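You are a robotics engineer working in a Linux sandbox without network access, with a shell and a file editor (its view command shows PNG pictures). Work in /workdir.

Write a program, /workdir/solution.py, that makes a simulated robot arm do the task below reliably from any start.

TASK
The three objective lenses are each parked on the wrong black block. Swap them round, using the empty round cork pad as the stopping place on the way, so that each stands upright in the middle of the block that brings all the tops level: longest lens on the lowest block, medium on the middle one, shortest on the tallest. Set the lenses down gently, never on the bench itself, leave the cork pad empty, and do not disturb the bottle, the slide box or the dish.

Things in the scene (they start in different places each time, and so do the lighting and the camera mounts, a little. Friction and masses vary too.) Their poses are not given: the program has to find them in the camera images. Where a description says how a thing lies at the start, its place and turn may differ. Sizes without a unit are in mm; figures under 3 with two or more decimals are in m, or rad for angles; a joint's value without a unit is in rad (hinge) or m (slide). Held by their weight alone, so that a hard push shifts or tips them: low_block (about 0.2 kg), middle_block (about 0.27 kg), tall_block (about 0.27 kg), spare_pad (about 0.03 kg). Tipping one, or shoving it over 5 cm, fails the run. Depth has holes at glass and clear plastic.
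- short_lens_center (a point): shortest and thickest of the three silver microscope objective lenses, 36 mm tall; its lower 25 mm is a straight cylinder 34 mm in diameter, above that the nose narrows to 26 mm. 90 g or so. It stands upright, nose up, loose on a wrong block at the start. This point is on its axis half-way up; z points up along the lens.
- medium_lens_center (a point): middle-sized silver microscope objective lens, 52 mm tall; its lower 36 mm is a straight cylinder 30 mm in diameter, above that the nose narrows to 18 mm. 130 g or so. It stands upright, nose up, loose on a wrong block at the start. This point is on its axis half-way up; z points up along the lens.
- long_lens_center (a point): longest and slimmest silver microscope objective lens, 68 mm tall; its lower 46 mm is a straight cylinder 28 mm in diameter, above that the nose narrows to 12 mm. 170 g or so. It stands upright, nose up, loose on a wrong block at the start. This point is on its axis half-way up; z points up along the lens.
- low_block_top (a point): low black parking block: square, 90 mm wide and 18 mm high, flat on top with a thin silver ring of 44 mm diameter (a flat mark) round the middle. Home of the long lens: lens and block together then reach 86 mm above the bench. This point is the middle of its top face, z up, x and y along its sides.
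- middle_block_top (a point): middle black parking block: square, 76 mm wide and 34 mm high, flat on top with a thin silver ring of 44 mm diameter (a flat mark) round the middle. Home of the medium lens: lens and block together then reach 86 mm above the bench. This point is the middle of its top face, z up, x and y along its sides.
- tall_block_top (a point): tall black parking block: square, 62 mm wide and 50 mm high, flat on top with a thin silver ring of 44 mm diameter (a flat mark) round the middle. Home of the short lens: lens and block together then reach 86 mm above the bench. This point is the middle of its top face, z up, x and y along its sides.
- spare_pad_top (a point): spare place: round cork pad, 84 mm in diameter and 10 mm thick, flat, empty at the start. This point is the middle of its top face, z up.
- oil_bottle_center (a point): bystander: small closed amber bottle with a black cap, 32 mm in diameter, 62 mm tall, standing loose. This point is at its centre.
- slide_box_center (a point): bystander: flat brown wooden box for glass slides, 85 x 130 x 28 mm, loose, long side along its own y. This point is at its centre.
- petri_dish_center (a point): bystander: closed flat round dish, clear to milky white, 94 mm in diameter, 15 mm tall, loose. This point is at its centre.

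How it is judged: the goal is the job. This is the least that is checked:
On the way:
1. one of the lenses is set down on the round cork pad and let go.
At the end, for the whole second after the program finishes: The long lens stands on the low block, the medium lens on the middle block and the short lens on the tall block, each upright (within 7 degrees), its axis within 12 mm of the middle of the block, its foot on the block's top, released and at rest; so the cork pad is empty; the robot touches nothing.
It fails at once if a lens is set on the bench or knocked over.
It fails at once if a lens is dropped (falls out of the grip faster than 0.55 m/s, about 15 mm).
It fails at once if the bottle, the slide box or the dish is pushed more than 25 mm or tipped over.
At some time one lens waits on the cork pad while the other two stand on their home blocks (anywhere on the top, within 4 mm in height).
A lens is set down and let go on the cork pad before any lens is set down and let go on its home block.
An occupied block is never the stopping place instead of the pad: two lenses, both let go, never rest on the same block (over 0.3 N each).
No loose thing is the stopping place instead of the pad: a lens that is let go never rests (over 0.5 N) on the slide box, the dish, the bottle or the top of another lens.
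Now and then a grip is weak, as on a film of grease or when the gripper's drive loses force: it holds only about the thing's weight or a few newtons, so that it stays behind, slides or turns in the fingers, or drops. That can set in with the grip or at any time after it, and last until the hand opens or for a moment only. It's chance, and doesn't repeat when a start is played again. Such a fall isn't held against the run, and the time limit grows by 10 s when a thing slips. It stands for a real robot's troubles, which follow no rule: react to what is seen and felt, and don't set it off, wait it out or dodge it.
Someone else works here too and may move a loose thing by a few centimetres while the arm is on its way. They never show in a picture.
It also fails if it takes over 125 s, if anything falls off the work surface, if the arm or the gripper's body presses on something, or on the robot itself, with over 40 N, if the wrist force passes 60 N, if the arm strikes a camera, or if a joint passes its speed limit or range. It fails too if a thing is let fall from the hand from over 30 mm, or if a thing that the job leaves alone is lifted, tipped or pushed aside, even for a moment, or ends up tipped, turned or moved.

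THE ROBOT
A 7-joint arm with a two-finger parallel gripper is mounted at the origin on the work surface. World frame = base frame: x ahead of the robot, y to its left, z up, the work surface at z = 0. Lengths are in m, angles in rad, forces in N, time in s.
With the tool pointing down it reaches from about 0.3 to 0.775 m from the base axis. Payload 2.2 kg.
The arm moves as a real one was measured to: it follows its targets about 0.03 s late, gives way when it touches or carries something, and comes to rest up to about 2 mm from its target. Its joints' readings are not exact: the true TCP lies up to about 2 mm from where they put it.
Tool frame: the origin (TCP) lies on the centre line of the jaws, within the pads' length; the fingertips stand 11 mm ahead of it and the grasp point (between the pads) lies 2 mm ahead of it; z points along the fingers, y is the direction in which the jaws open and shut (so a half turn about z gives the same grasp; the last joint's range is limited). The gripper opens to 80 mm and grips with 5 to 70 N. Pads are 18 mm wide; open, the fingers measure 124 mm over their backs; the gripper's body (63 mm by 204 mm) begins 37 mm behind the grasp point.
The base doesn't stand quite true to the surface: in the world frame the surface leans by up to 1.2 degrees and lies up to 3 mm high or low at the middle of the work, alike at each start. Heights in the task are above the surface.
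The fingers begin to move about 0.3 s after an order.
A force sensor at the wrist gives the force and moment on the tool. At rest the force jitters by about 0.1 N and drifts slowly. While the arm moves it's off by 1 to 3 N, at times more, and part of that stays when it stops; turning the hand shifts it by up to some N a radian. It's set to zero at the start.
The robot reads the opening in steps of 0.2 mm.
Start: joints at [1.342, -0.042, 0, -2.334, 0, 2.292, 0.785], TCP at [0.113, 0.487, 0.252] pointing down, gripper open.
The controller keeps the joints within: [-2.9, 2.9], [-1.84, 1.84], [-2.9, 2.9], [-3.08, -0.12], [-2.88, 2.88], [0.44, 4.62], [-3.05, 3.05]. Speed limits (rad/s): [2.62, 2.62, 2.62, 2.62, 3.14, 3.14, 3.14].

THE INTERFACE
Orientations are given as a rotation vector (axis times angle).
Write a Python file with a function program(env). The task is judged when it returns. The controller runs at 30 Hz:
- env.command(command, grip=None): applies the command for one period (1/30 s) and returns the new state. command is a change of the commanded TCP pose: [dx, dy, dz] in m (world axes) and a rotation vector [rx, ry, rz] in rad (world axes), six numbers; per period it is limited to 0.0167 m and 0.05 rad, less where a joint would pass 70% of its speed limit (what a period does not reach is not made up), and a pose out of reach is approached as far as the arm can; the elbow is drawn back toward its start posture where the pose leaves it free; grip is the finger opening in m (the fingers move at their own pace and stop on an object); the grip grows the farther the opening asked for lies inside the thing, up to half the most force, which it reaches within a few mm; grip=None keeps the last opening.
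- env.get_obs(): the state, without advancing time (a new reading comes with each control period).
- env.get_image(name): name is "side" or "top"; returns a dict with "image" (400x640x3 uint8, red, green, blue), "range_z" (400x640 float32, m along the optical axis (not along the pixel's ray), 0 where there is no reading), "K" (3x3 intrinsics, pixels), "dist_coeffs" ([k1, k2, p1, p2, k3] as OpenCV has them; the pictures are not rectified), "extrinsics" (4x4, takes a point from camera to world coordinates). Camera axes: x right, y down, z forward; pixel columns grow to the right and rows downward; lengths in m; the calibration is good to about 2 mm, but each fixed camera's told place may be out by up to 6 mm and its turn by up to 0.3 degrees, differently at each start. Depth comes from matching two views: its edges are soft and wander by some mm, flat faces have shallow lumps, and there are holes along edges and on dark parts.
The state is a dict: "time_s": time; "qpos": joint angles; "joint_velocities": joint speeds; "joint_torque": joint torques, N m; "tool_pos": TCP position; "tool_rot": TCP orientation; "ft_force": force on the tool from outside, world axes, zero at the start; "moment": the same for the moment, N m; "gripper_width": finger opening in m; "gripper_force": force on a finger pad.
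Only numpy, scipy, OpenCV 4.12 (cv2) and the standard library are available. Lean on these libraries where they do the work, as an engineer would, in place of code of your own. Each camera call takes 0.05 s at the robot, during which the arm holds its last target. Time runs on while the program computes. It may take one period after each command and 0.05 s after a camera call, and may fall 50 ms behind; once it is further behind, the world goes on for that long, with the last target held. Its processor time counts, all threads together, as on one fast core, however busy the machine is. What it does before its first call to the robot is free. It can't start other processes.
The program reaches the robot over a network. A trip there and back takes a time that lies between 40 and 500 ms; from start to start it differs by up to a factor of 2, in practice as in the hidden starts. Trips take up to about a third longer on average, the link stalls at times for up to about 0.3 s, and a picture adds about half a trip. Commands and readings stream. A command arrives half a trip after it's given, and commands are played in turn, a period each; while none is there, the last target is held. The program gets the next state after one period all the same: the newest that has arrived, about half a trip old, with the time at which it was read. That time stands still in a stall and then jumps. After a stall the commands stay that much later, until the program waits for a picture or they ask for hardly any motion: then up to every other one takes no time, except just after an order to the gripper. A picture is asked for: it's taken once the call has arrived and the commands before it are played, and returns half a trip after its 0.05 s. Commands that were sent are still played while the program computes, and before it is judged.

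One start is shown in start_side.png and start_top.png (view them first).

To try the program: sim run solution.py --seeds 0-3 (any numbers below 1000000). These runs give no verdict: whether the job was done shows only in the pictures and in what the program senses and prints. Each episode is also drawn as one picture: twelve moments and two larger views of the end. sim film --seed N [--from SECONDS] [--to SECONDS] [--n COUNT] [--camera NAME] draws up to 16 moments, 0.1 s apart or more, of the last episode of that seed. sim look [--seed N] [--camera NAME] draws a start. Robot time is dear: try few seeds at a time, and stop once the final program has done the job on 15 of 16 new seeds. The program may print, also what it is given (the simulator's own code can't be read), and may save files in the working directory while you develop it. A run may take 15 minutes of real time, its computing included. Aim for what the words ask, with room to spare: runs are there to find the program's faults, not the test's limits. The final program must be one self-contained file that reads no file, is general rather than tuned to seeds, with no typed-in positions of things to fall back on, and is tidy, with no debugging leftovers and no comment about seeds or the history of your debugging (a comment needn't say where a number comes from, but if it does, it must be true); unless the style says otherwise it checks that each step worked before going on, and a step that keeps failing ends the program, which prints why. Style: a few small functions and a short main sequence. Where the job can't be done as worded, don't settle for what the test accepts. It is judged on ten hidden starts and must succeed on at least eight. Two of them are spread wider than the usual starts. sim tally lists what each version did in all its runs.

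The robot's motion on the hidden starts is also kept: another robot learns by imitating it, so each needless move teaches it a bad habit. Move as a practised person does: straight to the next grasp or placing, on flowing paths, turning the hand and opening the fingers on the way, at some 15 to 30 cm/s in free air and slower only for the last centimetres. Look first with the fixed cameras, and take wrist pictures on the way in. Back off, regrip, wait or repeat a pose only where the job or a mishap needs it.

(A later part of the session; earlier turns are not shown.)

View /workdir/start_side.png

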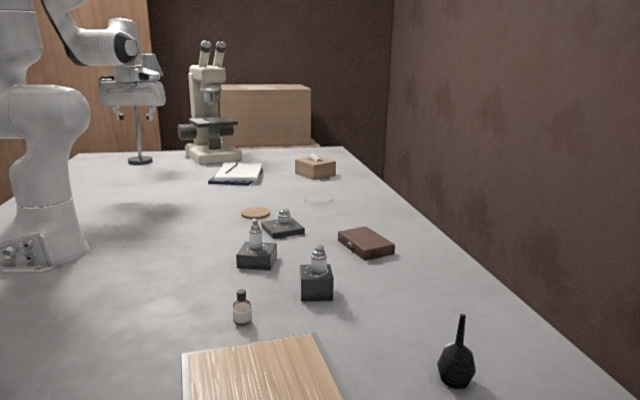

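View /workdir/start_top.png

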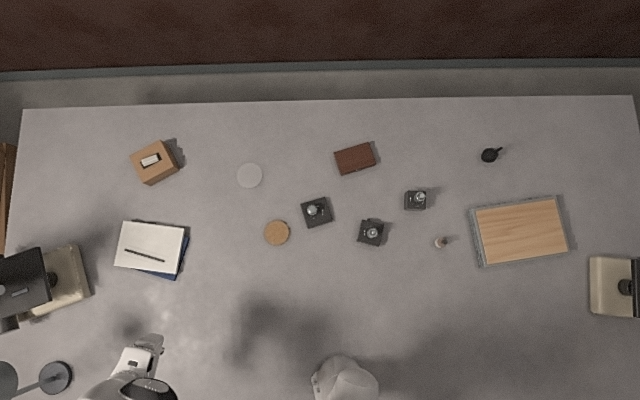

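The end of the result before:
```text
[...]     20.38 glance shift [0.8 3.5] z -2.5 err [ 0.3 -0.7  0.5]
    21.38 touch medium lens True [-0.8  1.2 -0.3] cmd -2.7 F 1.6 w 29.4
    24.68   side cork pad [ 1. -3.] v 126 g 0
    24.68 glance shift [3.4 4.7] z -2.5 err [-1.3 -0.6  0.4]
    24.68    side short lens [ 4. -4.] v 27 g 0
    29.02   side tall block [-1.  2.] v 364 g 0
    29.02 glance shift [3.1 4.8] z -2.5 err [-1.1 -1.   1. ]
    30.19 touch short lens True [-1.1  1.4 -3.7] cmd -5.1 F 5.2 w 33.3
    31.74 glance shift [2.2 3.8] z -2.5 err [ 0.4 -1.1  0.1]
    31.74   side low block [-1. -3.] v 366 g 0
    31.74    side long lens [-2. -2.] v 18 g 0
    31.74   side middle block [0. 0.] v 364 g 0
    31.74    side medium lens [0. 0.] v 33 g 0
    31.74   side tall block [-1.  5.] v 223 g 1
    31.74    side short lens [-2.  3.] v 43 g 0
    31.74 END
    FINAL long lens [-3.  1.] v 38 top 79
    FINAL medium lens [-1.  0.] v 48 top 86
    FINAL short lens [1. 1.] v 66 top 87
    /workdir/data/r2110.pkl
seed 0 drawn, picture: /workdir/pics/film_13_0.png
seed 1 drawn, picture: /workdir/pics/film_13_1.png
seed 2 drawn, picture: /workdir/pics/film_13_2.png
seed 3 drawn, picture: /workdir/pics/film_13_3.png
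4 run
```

View /workdir/pics/film_13_2.png

```bash
cd /workdir; cat > lg.py <<'E'
import pickle,sys,numpy as np
from scipy.spatial.transform import Rotation as R
np.set_printoptions(precision=1,suppress=True,linewidth=170)
ims,log=pickle.load(open('data/r%s.pkl'%sys.argv[1],'rb'));a,b,s=float(sys.argv[2]),float(sys.argv[3]),int(sys.argv[4])
for c,g,o in log[::s]:
    if a<o['time_s']<b: print('%.2f'%o['time_s'],c[:3]*3000,g,o['tool_pos']*1e3,o['ft_force'],o['moment']*1e3,'w %.1f f %.1f'%(o['gripper_width']*1e3,o['gripper_force']))
E
python3 lg.py 61249 22.6 24.7 1; python3 lg.py 2110 29 30.9 2
```

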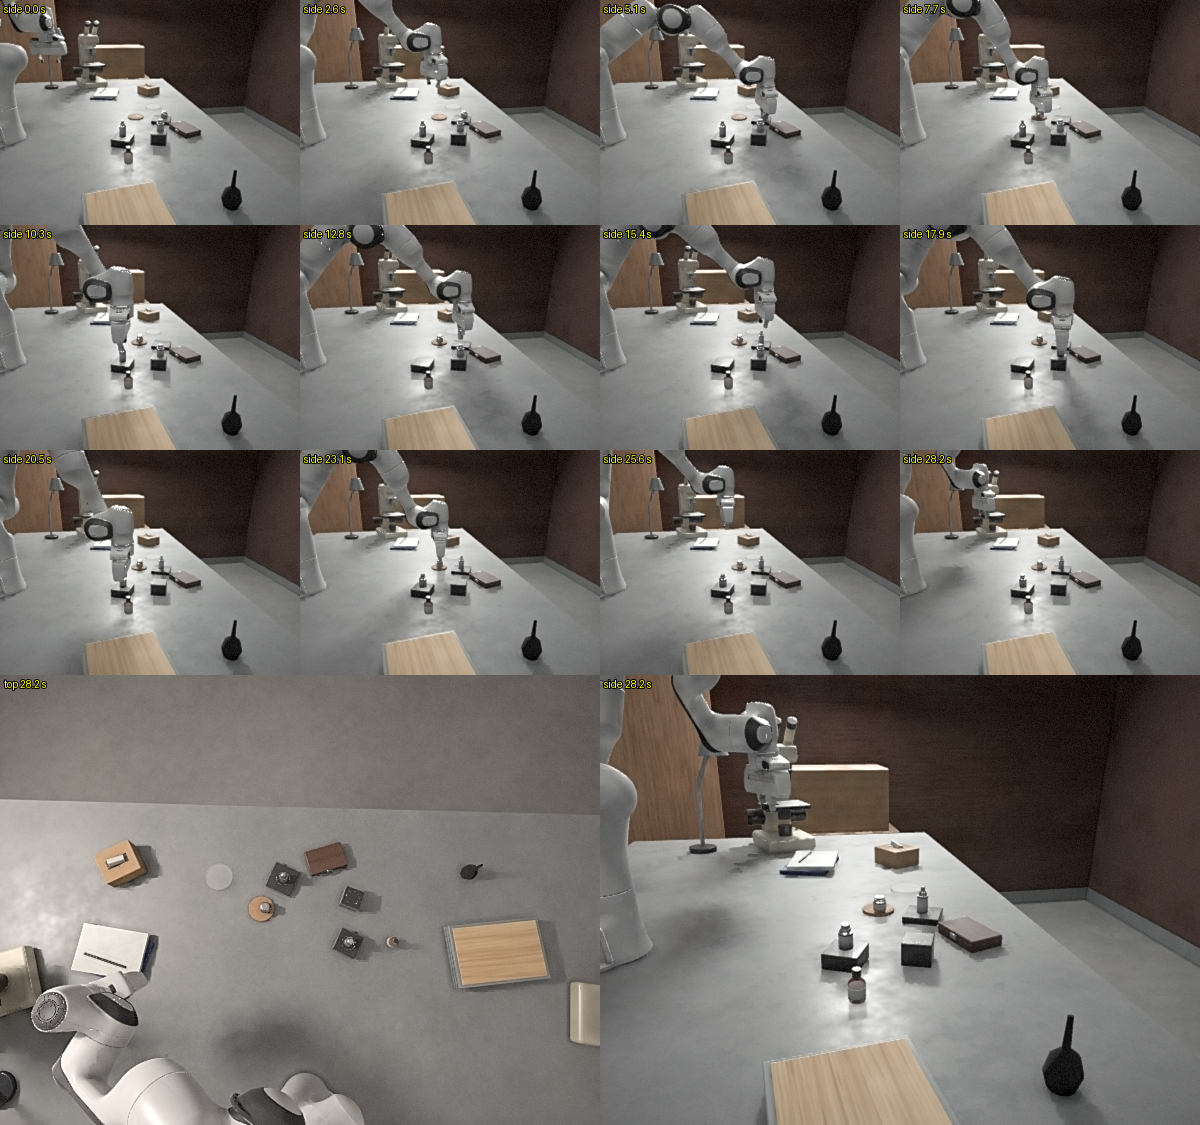

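```text
22.69 [-0.  -0.  -0.2] None [585.6 150.7  79.5] [-0.2 -0.8  0.1] [-11.6 -31.1 -15.6] w 68.1 f 0.0
22.73 [-0.  -0.1 -0.7] None [585.5 150.8  79.7] [-0.6 -0.1  0.7] [ 39.4 -18.8  -6.3] w 68.1 f 0.0
22.77 [-0.  -0.3 -1.9] None [585.3 150.9  79.6] [-0.6 -0.4  0.2] [ 45.3 -22.9  -1.6] w 68.1 f 0.0
22.80 [-0.1 -0.5 -3.6] None [585.1 151.1  79.4] [-0.6 -0.4  0.1] [ 51.2 -29.    3. ] w 68.1 f 0.0
22.82 [-0.1 -0.6 -5.8] None [584.8 151.1  79.2] [-0.2 -0.1  0.1] [ 41.4 -15.2  -3.2] w 68.1 f 0.0
22.87 [-0.1 -0.7 -8.1] None [584.4 151.1  78.7] [-0.5 -0.   0.7] [ 71.3 -16.7  -9.5] w 68.1 f 0.0
22.89 [ -0.1  -0.7 -10.3] None [584.1 151.   78.1] [-1.  -0.5  1.1] [59.3 -2.7 -2. ] w 68.1 f 0.0
22.93 [ -0.1  -0.6 -12. ] None [583.7 150.6  76.3] [-0.5 -0.4  1.3] [ 53.9 -13.5 -15.4] w 68.1 f 0.0
22.96 [ -0.1  -0.4 -13.2] None [583.5 150.3  74.5] [-1.3  0.1  0.9] [ 37.4 -10.5  -7.7] w 68.1 f 0.0
22.99 [ -0.   -0.3 -13.8] None [583.2 149.8  71.3] [-1.  -0.6  1.2] [ 31.  -25.  -12.6] w 68.1 f 0.0
23.03 [ -0.   -0.1 -14. ] None [582.8 149.3  65.8] [-1.  -0.7  1.3] [ 20.6 -17.6   2.6] w 68.1 f 0.0
23.07 [ -0.  -0. -14.] None [582.5 149.1  60.5] [-1.   0.   0.3] [14.9 -4.1 -8.3] w 68.1 f 0.0
23.09 [  0.    0.  -13.7] None [582.3 149.   56.1] [-0.7 -0.4  0.3] [ 19.7 -11.8 -14. ] w 68.1 f 0.0
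23.12 [  0.   0. -13.] None [582.1 148.9  50.2] [-1.1 -0.8  0.7] [23.5  3.8 -4.9] w 68.1 f 0.0
23.17 [  0.    0.  -11.6] None [582.1 149.   43.2] [-0.5 -0.6 -0.3] [31.4 10.1 -4.4] w 68.1 f 0.0
23.20 [ 0.   0.  -9.8] 0.027000000000000003 [582.3 149.1  38. ] [-0.2 -0.2 -0.5] [ 31.3 -12.9  -9. ] w 68.1 f 0.0
23.23 [ 0.   0.  -7.6] 0.027000000000000003 [582.4 149.3  33.6] [ 0.1 -0.3 -0.5] [44.2 -6.5 -5.2] w 68.1 f 0.0
23.26 [ 0.   0.  -5.3] 0.027000000000000003 [582.6 149.3  30.7] [-0.5 -0.4 -1.4] [ 39.9 -16.8   2. ] w 68.1 f 0.0
23.29 [ 0.   0.  -3.2] 0.027000000000000003 [582.8 149.4  27.6] [-0.9 -0.4 -0.7] [ 55.2 -12.9  -2.6] w 68.1 f 0.0
23.33 [ 0.   0.  -1.6] 0.027000000000000003 [583.  149.5  24.9] [-0.3 -0.1 -0.8] [ 45.9 -18.  -15.9] w 68.1 f 0.0
23.36 [ 0.   0.  -0.6] 0.027000000000000003 [583.1 149.5  23.9] [-0.3  0.1 -0.9] [ 44.9 -20.6  -7.7] w 68.1 f 0.0
23.39 [ 0.   0.  -0.1] 0.027000000000000003 [583.3 149.5  23.4] [-0.4  0.  -0.8] [ 47.9 -30.9  -5.5] w 68.1 f 0.0
23.43 [0. 0. 0.] None [583.5 149.5  23.5] [-0.5 -0.3 -0.2] [45.2 -9.8 -3.5] w 68.1 f 0.0
23.46 [0. 0. 0.] None [583.8 149.6  23.8] [-0.6 -0.3  0.3] [ 37.4 -27.4 -12.7] w 68.1 f 0.0
23.50 [0. 0. 0.] None [584.2 149.7  24.3] [-0.7 -0.4  0.7] [ 50.3 -48.6 -10.1] w 68.1 f 0.0
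23.52 [0. 0. 0.] None [584.3 149.8  24.6] [-0.6 -0.4  0.5] [ 46.6 -43.1  -7.3] w 67.9 f 0.0
23.56 [0. 0. 0.] None [584.4 149.8  24.7] [-0.3 -0.5  0.4] [ 44.6 -38.7  -5.3] w 66.4 f 0.0
23.59 [0. 0. 0.] None [584.4 149.8  24.7] [-0.1 -0.2  0.4] [ 58.  -45.8 -13.8] w 64.0 f 0.0
23.63 [0. 0. 0.] None [584.4 149.8  24.7] [-0.7 -0.4  0.3] [ 42.4 -25.5  -3.2] w 60.2 f 0.0
23.67 [0. 0. 0.] None [584.4 149.8  24.7] [-0.7 -0.3  0.2] [ 32.  -26.2  -7.4] w 57.1 f 0.0
23.69 [0. 0. 0.] None [584.4 149.8  24.7] [-0.8 -0.4 -0. ] [ 40.9  -9.1 -11.4] w 54.6 f 0.0
23.73 [0. 0. 0.] None [584.4 149.8  24.6] [-0.3 -0.1  0.3] [ 39.2 -36.   -4.3] w 50.7 f 0.0
23.77 [0. 0. 0.] None [584.3 149.8  24.6] [-0.8 -0.2  0.1] [ 39.8 -13.3 -13.3] w 47.4 f 0.0
23.79 [0. 0. 0.] None [584.3 149.8  24.6] [-0.6 -0.1  0.4] [ 46.  -38.6  -5.7] w 44.9 f 0.0
23.83 [0. 0. 0.] None [584.3 149.8  24.6] [-0.5 -0.3  0.1] [ 38.1 -14.2   5.6] w 40.8 f 0.0
23.86 [0. 0. 0.] None [584.3 149.8  24.6] [-0.7 -0.3  0.2] [ 42.2 -22.9  -3.5] w 38.1 f 0.0
23.90 [0. 0. 0.] None [584.3 149.7  24.6] [-0.7 -0.2  0.2] [ 53.5 -30.5  -4.5] w 33.9 f 0.7
23.93 [0. 0. 0.] None [584.3 149.7  24.6] [-0.7 -0.4  0.4] [ 20.7 -32.8  -3.8] w 33.3 f 35.0
23.97 [0.  0.  0.2] None [584.3 149.7  24.6] [-0.7 -0.3  0.3] [ 19.2 -22.    0.8] w 33.3 f 35.0
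24.00 [0.  0.  0.7] None [584.3 149.7  24.5] [-0.6 -0.3  0.8] [ 12.8 -22.8 -11.9] w 33.3 f 35.0
24.02 [0.  0.  1.9] None [584.3 149.7  24.6] [-0.9 -0.3  0.6] [  9.9 -32.1   0.7] w 33.3 f 35.0
24.06 [0.  0.  3.7] None [584.3 149.7  24.6] [-0.4 -0.4  0.1] [  9.3 -62.6  -7.1] w 33.3 f 35.0
24.09 [0.  0.  5.8] None [584.4 149.7  24.7] [-0.9 -0.2 -0.2] [-23.2   4.4 -12.8] w 33.5 f 26.2
24.12 [ 0.  -0.1  8.2] None [584.6 149.7  25. ] [-0.2 -0.3 -0.9] [ 21.1 -17.9  -9.9] w 33.7 f 8.3
24.16 [ 0.1 -0.6 10.3] None [584.8 149.8  25.7] [-0.6 -0.3 -1.2] [ 2.6 -0.9 -9.9] w 33.9 f 3.9
24.19 [ 0.2 -1.9 11.9] None [585.2 149.8  27.1] [-0.3 -0.8 -1.3] [ 11.   -9.6 -15.9] w 33.9 f 3.2
24.23 [ 0.5 -4.3 12.9] None [585.6 149.8  30.2] [-0.4 -0.3 -1.4] [ 52.4 -13.2  -7.9] w 33.9 f 3.0
24.24 [ 0.9 -7.7 13.2] None [585.7 149.8  31. ] [-0.5 -0.  -1.6] [ 88.7 -26.3  -0.4] w 33.9 f 3.0
24.24 [  1.4 -11.7  13. ] None [585.7 149.8  31. ] [-0.5 -0.  -1.6] [ 88.7 -26.3  -0.4] w 33.9 f 3.0
24.32 [  1.9 -15.8  12.6] None [586.3 148.7  41.8] [-0.3  0.   1.1] [ 97.1 -53.  -15.7] w 33.5 f 3.0
24.36 [  2.3 -19.6  12.1] None [586.4 147.7  46.1] [-0.8  1.4  0.1] [336.8 -43.5   8.4] w 31.0 f 0.7
29.06 [-1.  -0.7 -1.5] None [ 615.7 -237.5   98.1] [ 0.4  0.2 -0.9] [127.7 -77.9   1.8] w 33.3 f 35.0
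29.12 [-0.6 -0.4 -4.5] None [ 615.4 -237.6   98.3] [ 0.6 -0.6 -0.8] [  37.  -126.8    3. ] w 33.3 f 35.0
29.19 [-0.3 -0.2 -4.6] None [ 613.9 -238.2   97. ] [-0.4 -0.5 -0.8] [ 23.5 -17.2 -14.3] w 33.3 f 35.0
29.26 [-0.2 -0.1 -3.6] None [ 612.6 -238.5   94.4] [-0.2 -0.6 -0.3] [33.7 22.1 -1.9] w 33.3 f 35.0
29.32 [-0.1 -0.1 -3.5] None [ 612.4 -238.8   90.8] [-0.  -0.7 -0.6] [ 25.5 -25.1  -1.6] w 33.3 f 35.0
29.39 [-0.1 -0.  -3.5] None [ 612.3 -238.8   87.2] [-0.3 -0.5 -0.8] [ 30.2 -21.8   8.2] w 33.3 f 35.0
29.46 [-0.  -0.  -3.5] None [ 612.2 -238.7   84.6] [-0.1 -0.3 -1. ] [ 39.4 -35.5   3. ] w 33.3 f 35.0
29.52 [-0.  -0.  -3.5] None [ 612.2 -238.5   82.8] [ 0.1 -0.5 -1.2] [ 41.8 -47.   -7.4] w 33.3 f 35.0
29.59 [-0.  -0.  -3.5] None [ 612.1 -238.4   81.1] [ 0.1 -0.5 -0.7] [ 35.5 -26.5  -0.7] w 33.3 f 35.0
29.66 [-0. -0. -3.] None [ 611.9 -238.5   79. ] [-0.  -0.6 -1.1] [ 33.  -27.8   2.8] w 33.3 f 35.0
29.68 [-0.  -0.  -2.3] None [ 611.8 -238.5   78. ] [ 0.2 -0.4 -1. ] [ 28.3 -27.   -4.8] w 33.3 f 35.0
29.79 [-0.  -0.  -1.8] None [ 611.7 -238.6   74.1] [-0.1 -0.3 -1.7] [ 32.3 -28.2  -9.7] w 33.3 f 35.0
29.86 [-0.  -0.  -1.4] None [ 611.8 -238.6   72.6] [ 0.  -0.7 -1.2] [ 29.4 -37.7 -11.4] w 33.3 f 35.0
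29.93 [-0.  -0.  -1.4] None [ 611.9 -238.5   71.9] [ 0.5 -0.9 -0.9] [ 29.2 -36.9   3.9] w 33.3 f 35.0
29.99 [-0.  -0.  -1.4] None [ 612.  -238.5   71.4] [-0.  -0.6 -0.6] [ 37.5 -41.4  -3.6] w 33.3 f 35.0
30.06 [-0.  -0.  -1.4] None [ 611.9 -238.5   70.7] [ 0.  -0.3 -0.7] [ 30.6 -32.1  -0.1] w 33.3 f 35.0
30.12 [-0.  -0.  -1.4] None [ 611.9 -238.6   69.7] [ 0.1 -0.7 -0.7] [ 28.9 -32.9  -6.4] w 33.3 f 35.0
30.19 [-0.  -0.  -1.4] None [ 611.9 -238.6   68.7] [-2.   0.2  5.2] [215.7 352.7   7.2] w 33.3 f 35.0
30.26 [0. 0. 0.] 0.068 [ 612.2 -238.7   68.8] [-0.9 -0.4  2.2] [57.2 97.3 -7.2] w 33.3 f 35.0
30.32 [0. 0. 0.] 0.068 [ 612.3 -238.7   68.7] [-0.5 -0.3  2.2] [95.5 96.7 -4.6] w 33.3 f 35.0
30.39 [0. 0. 0.] 0.068 [ 612.3 -238.7   68.7] [-1.  -0.2  2.7] [113.8 146.9 -20.4] w 33.3 f 35.0
30.46 [0. 0. 0.] 0.068 [ 612.4 -238.8   68.7] [-0.8 -0.3  2.8] [ 95.3 126.9   3.7] w 33.3 f 35.0
30.52 [0. 0. 0.] 0.068 [ 612.4 -238.8   68.7] [-0.9 -0.2  2.8] [107.8 140.8   6.8] w 33.3 f 35.0
30.59 [0. 0. 0.] 0.068 [ 612.5 -238.7   68.7] [ 0.1 -1.   0.4] [ 22.1 -60.8  -5.7] w 34.6 f 0.0
30.66 [0. 0. 0.] 0.068 [ 612.4 -238.7   68.1] [-0.1 -0.8  0.3] [ 42.4 -18.5  -4.2] w 39.5 f 0.0
30.73 [0.  0.  0.7] None [ 612.3 -238.7   67.6] [-0.1 -0.6 -0.1] [ 39.  -31.7   0.9] w 45.7 f 0.0
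30.79 [0.  0.  3.7] None [ 612.4 -238.8   67.5] [-0.  -0.3  0.3] [ 39.  -18.4  -3. ] w 52.4 f 0.0
30.86 [0.  0.  8.2] None [ 612.6 -238.9   67.7] [ 0.  -0.4 -0.3] [ 38.  -21.5  -4.1] w 59.0 f 0.0
```

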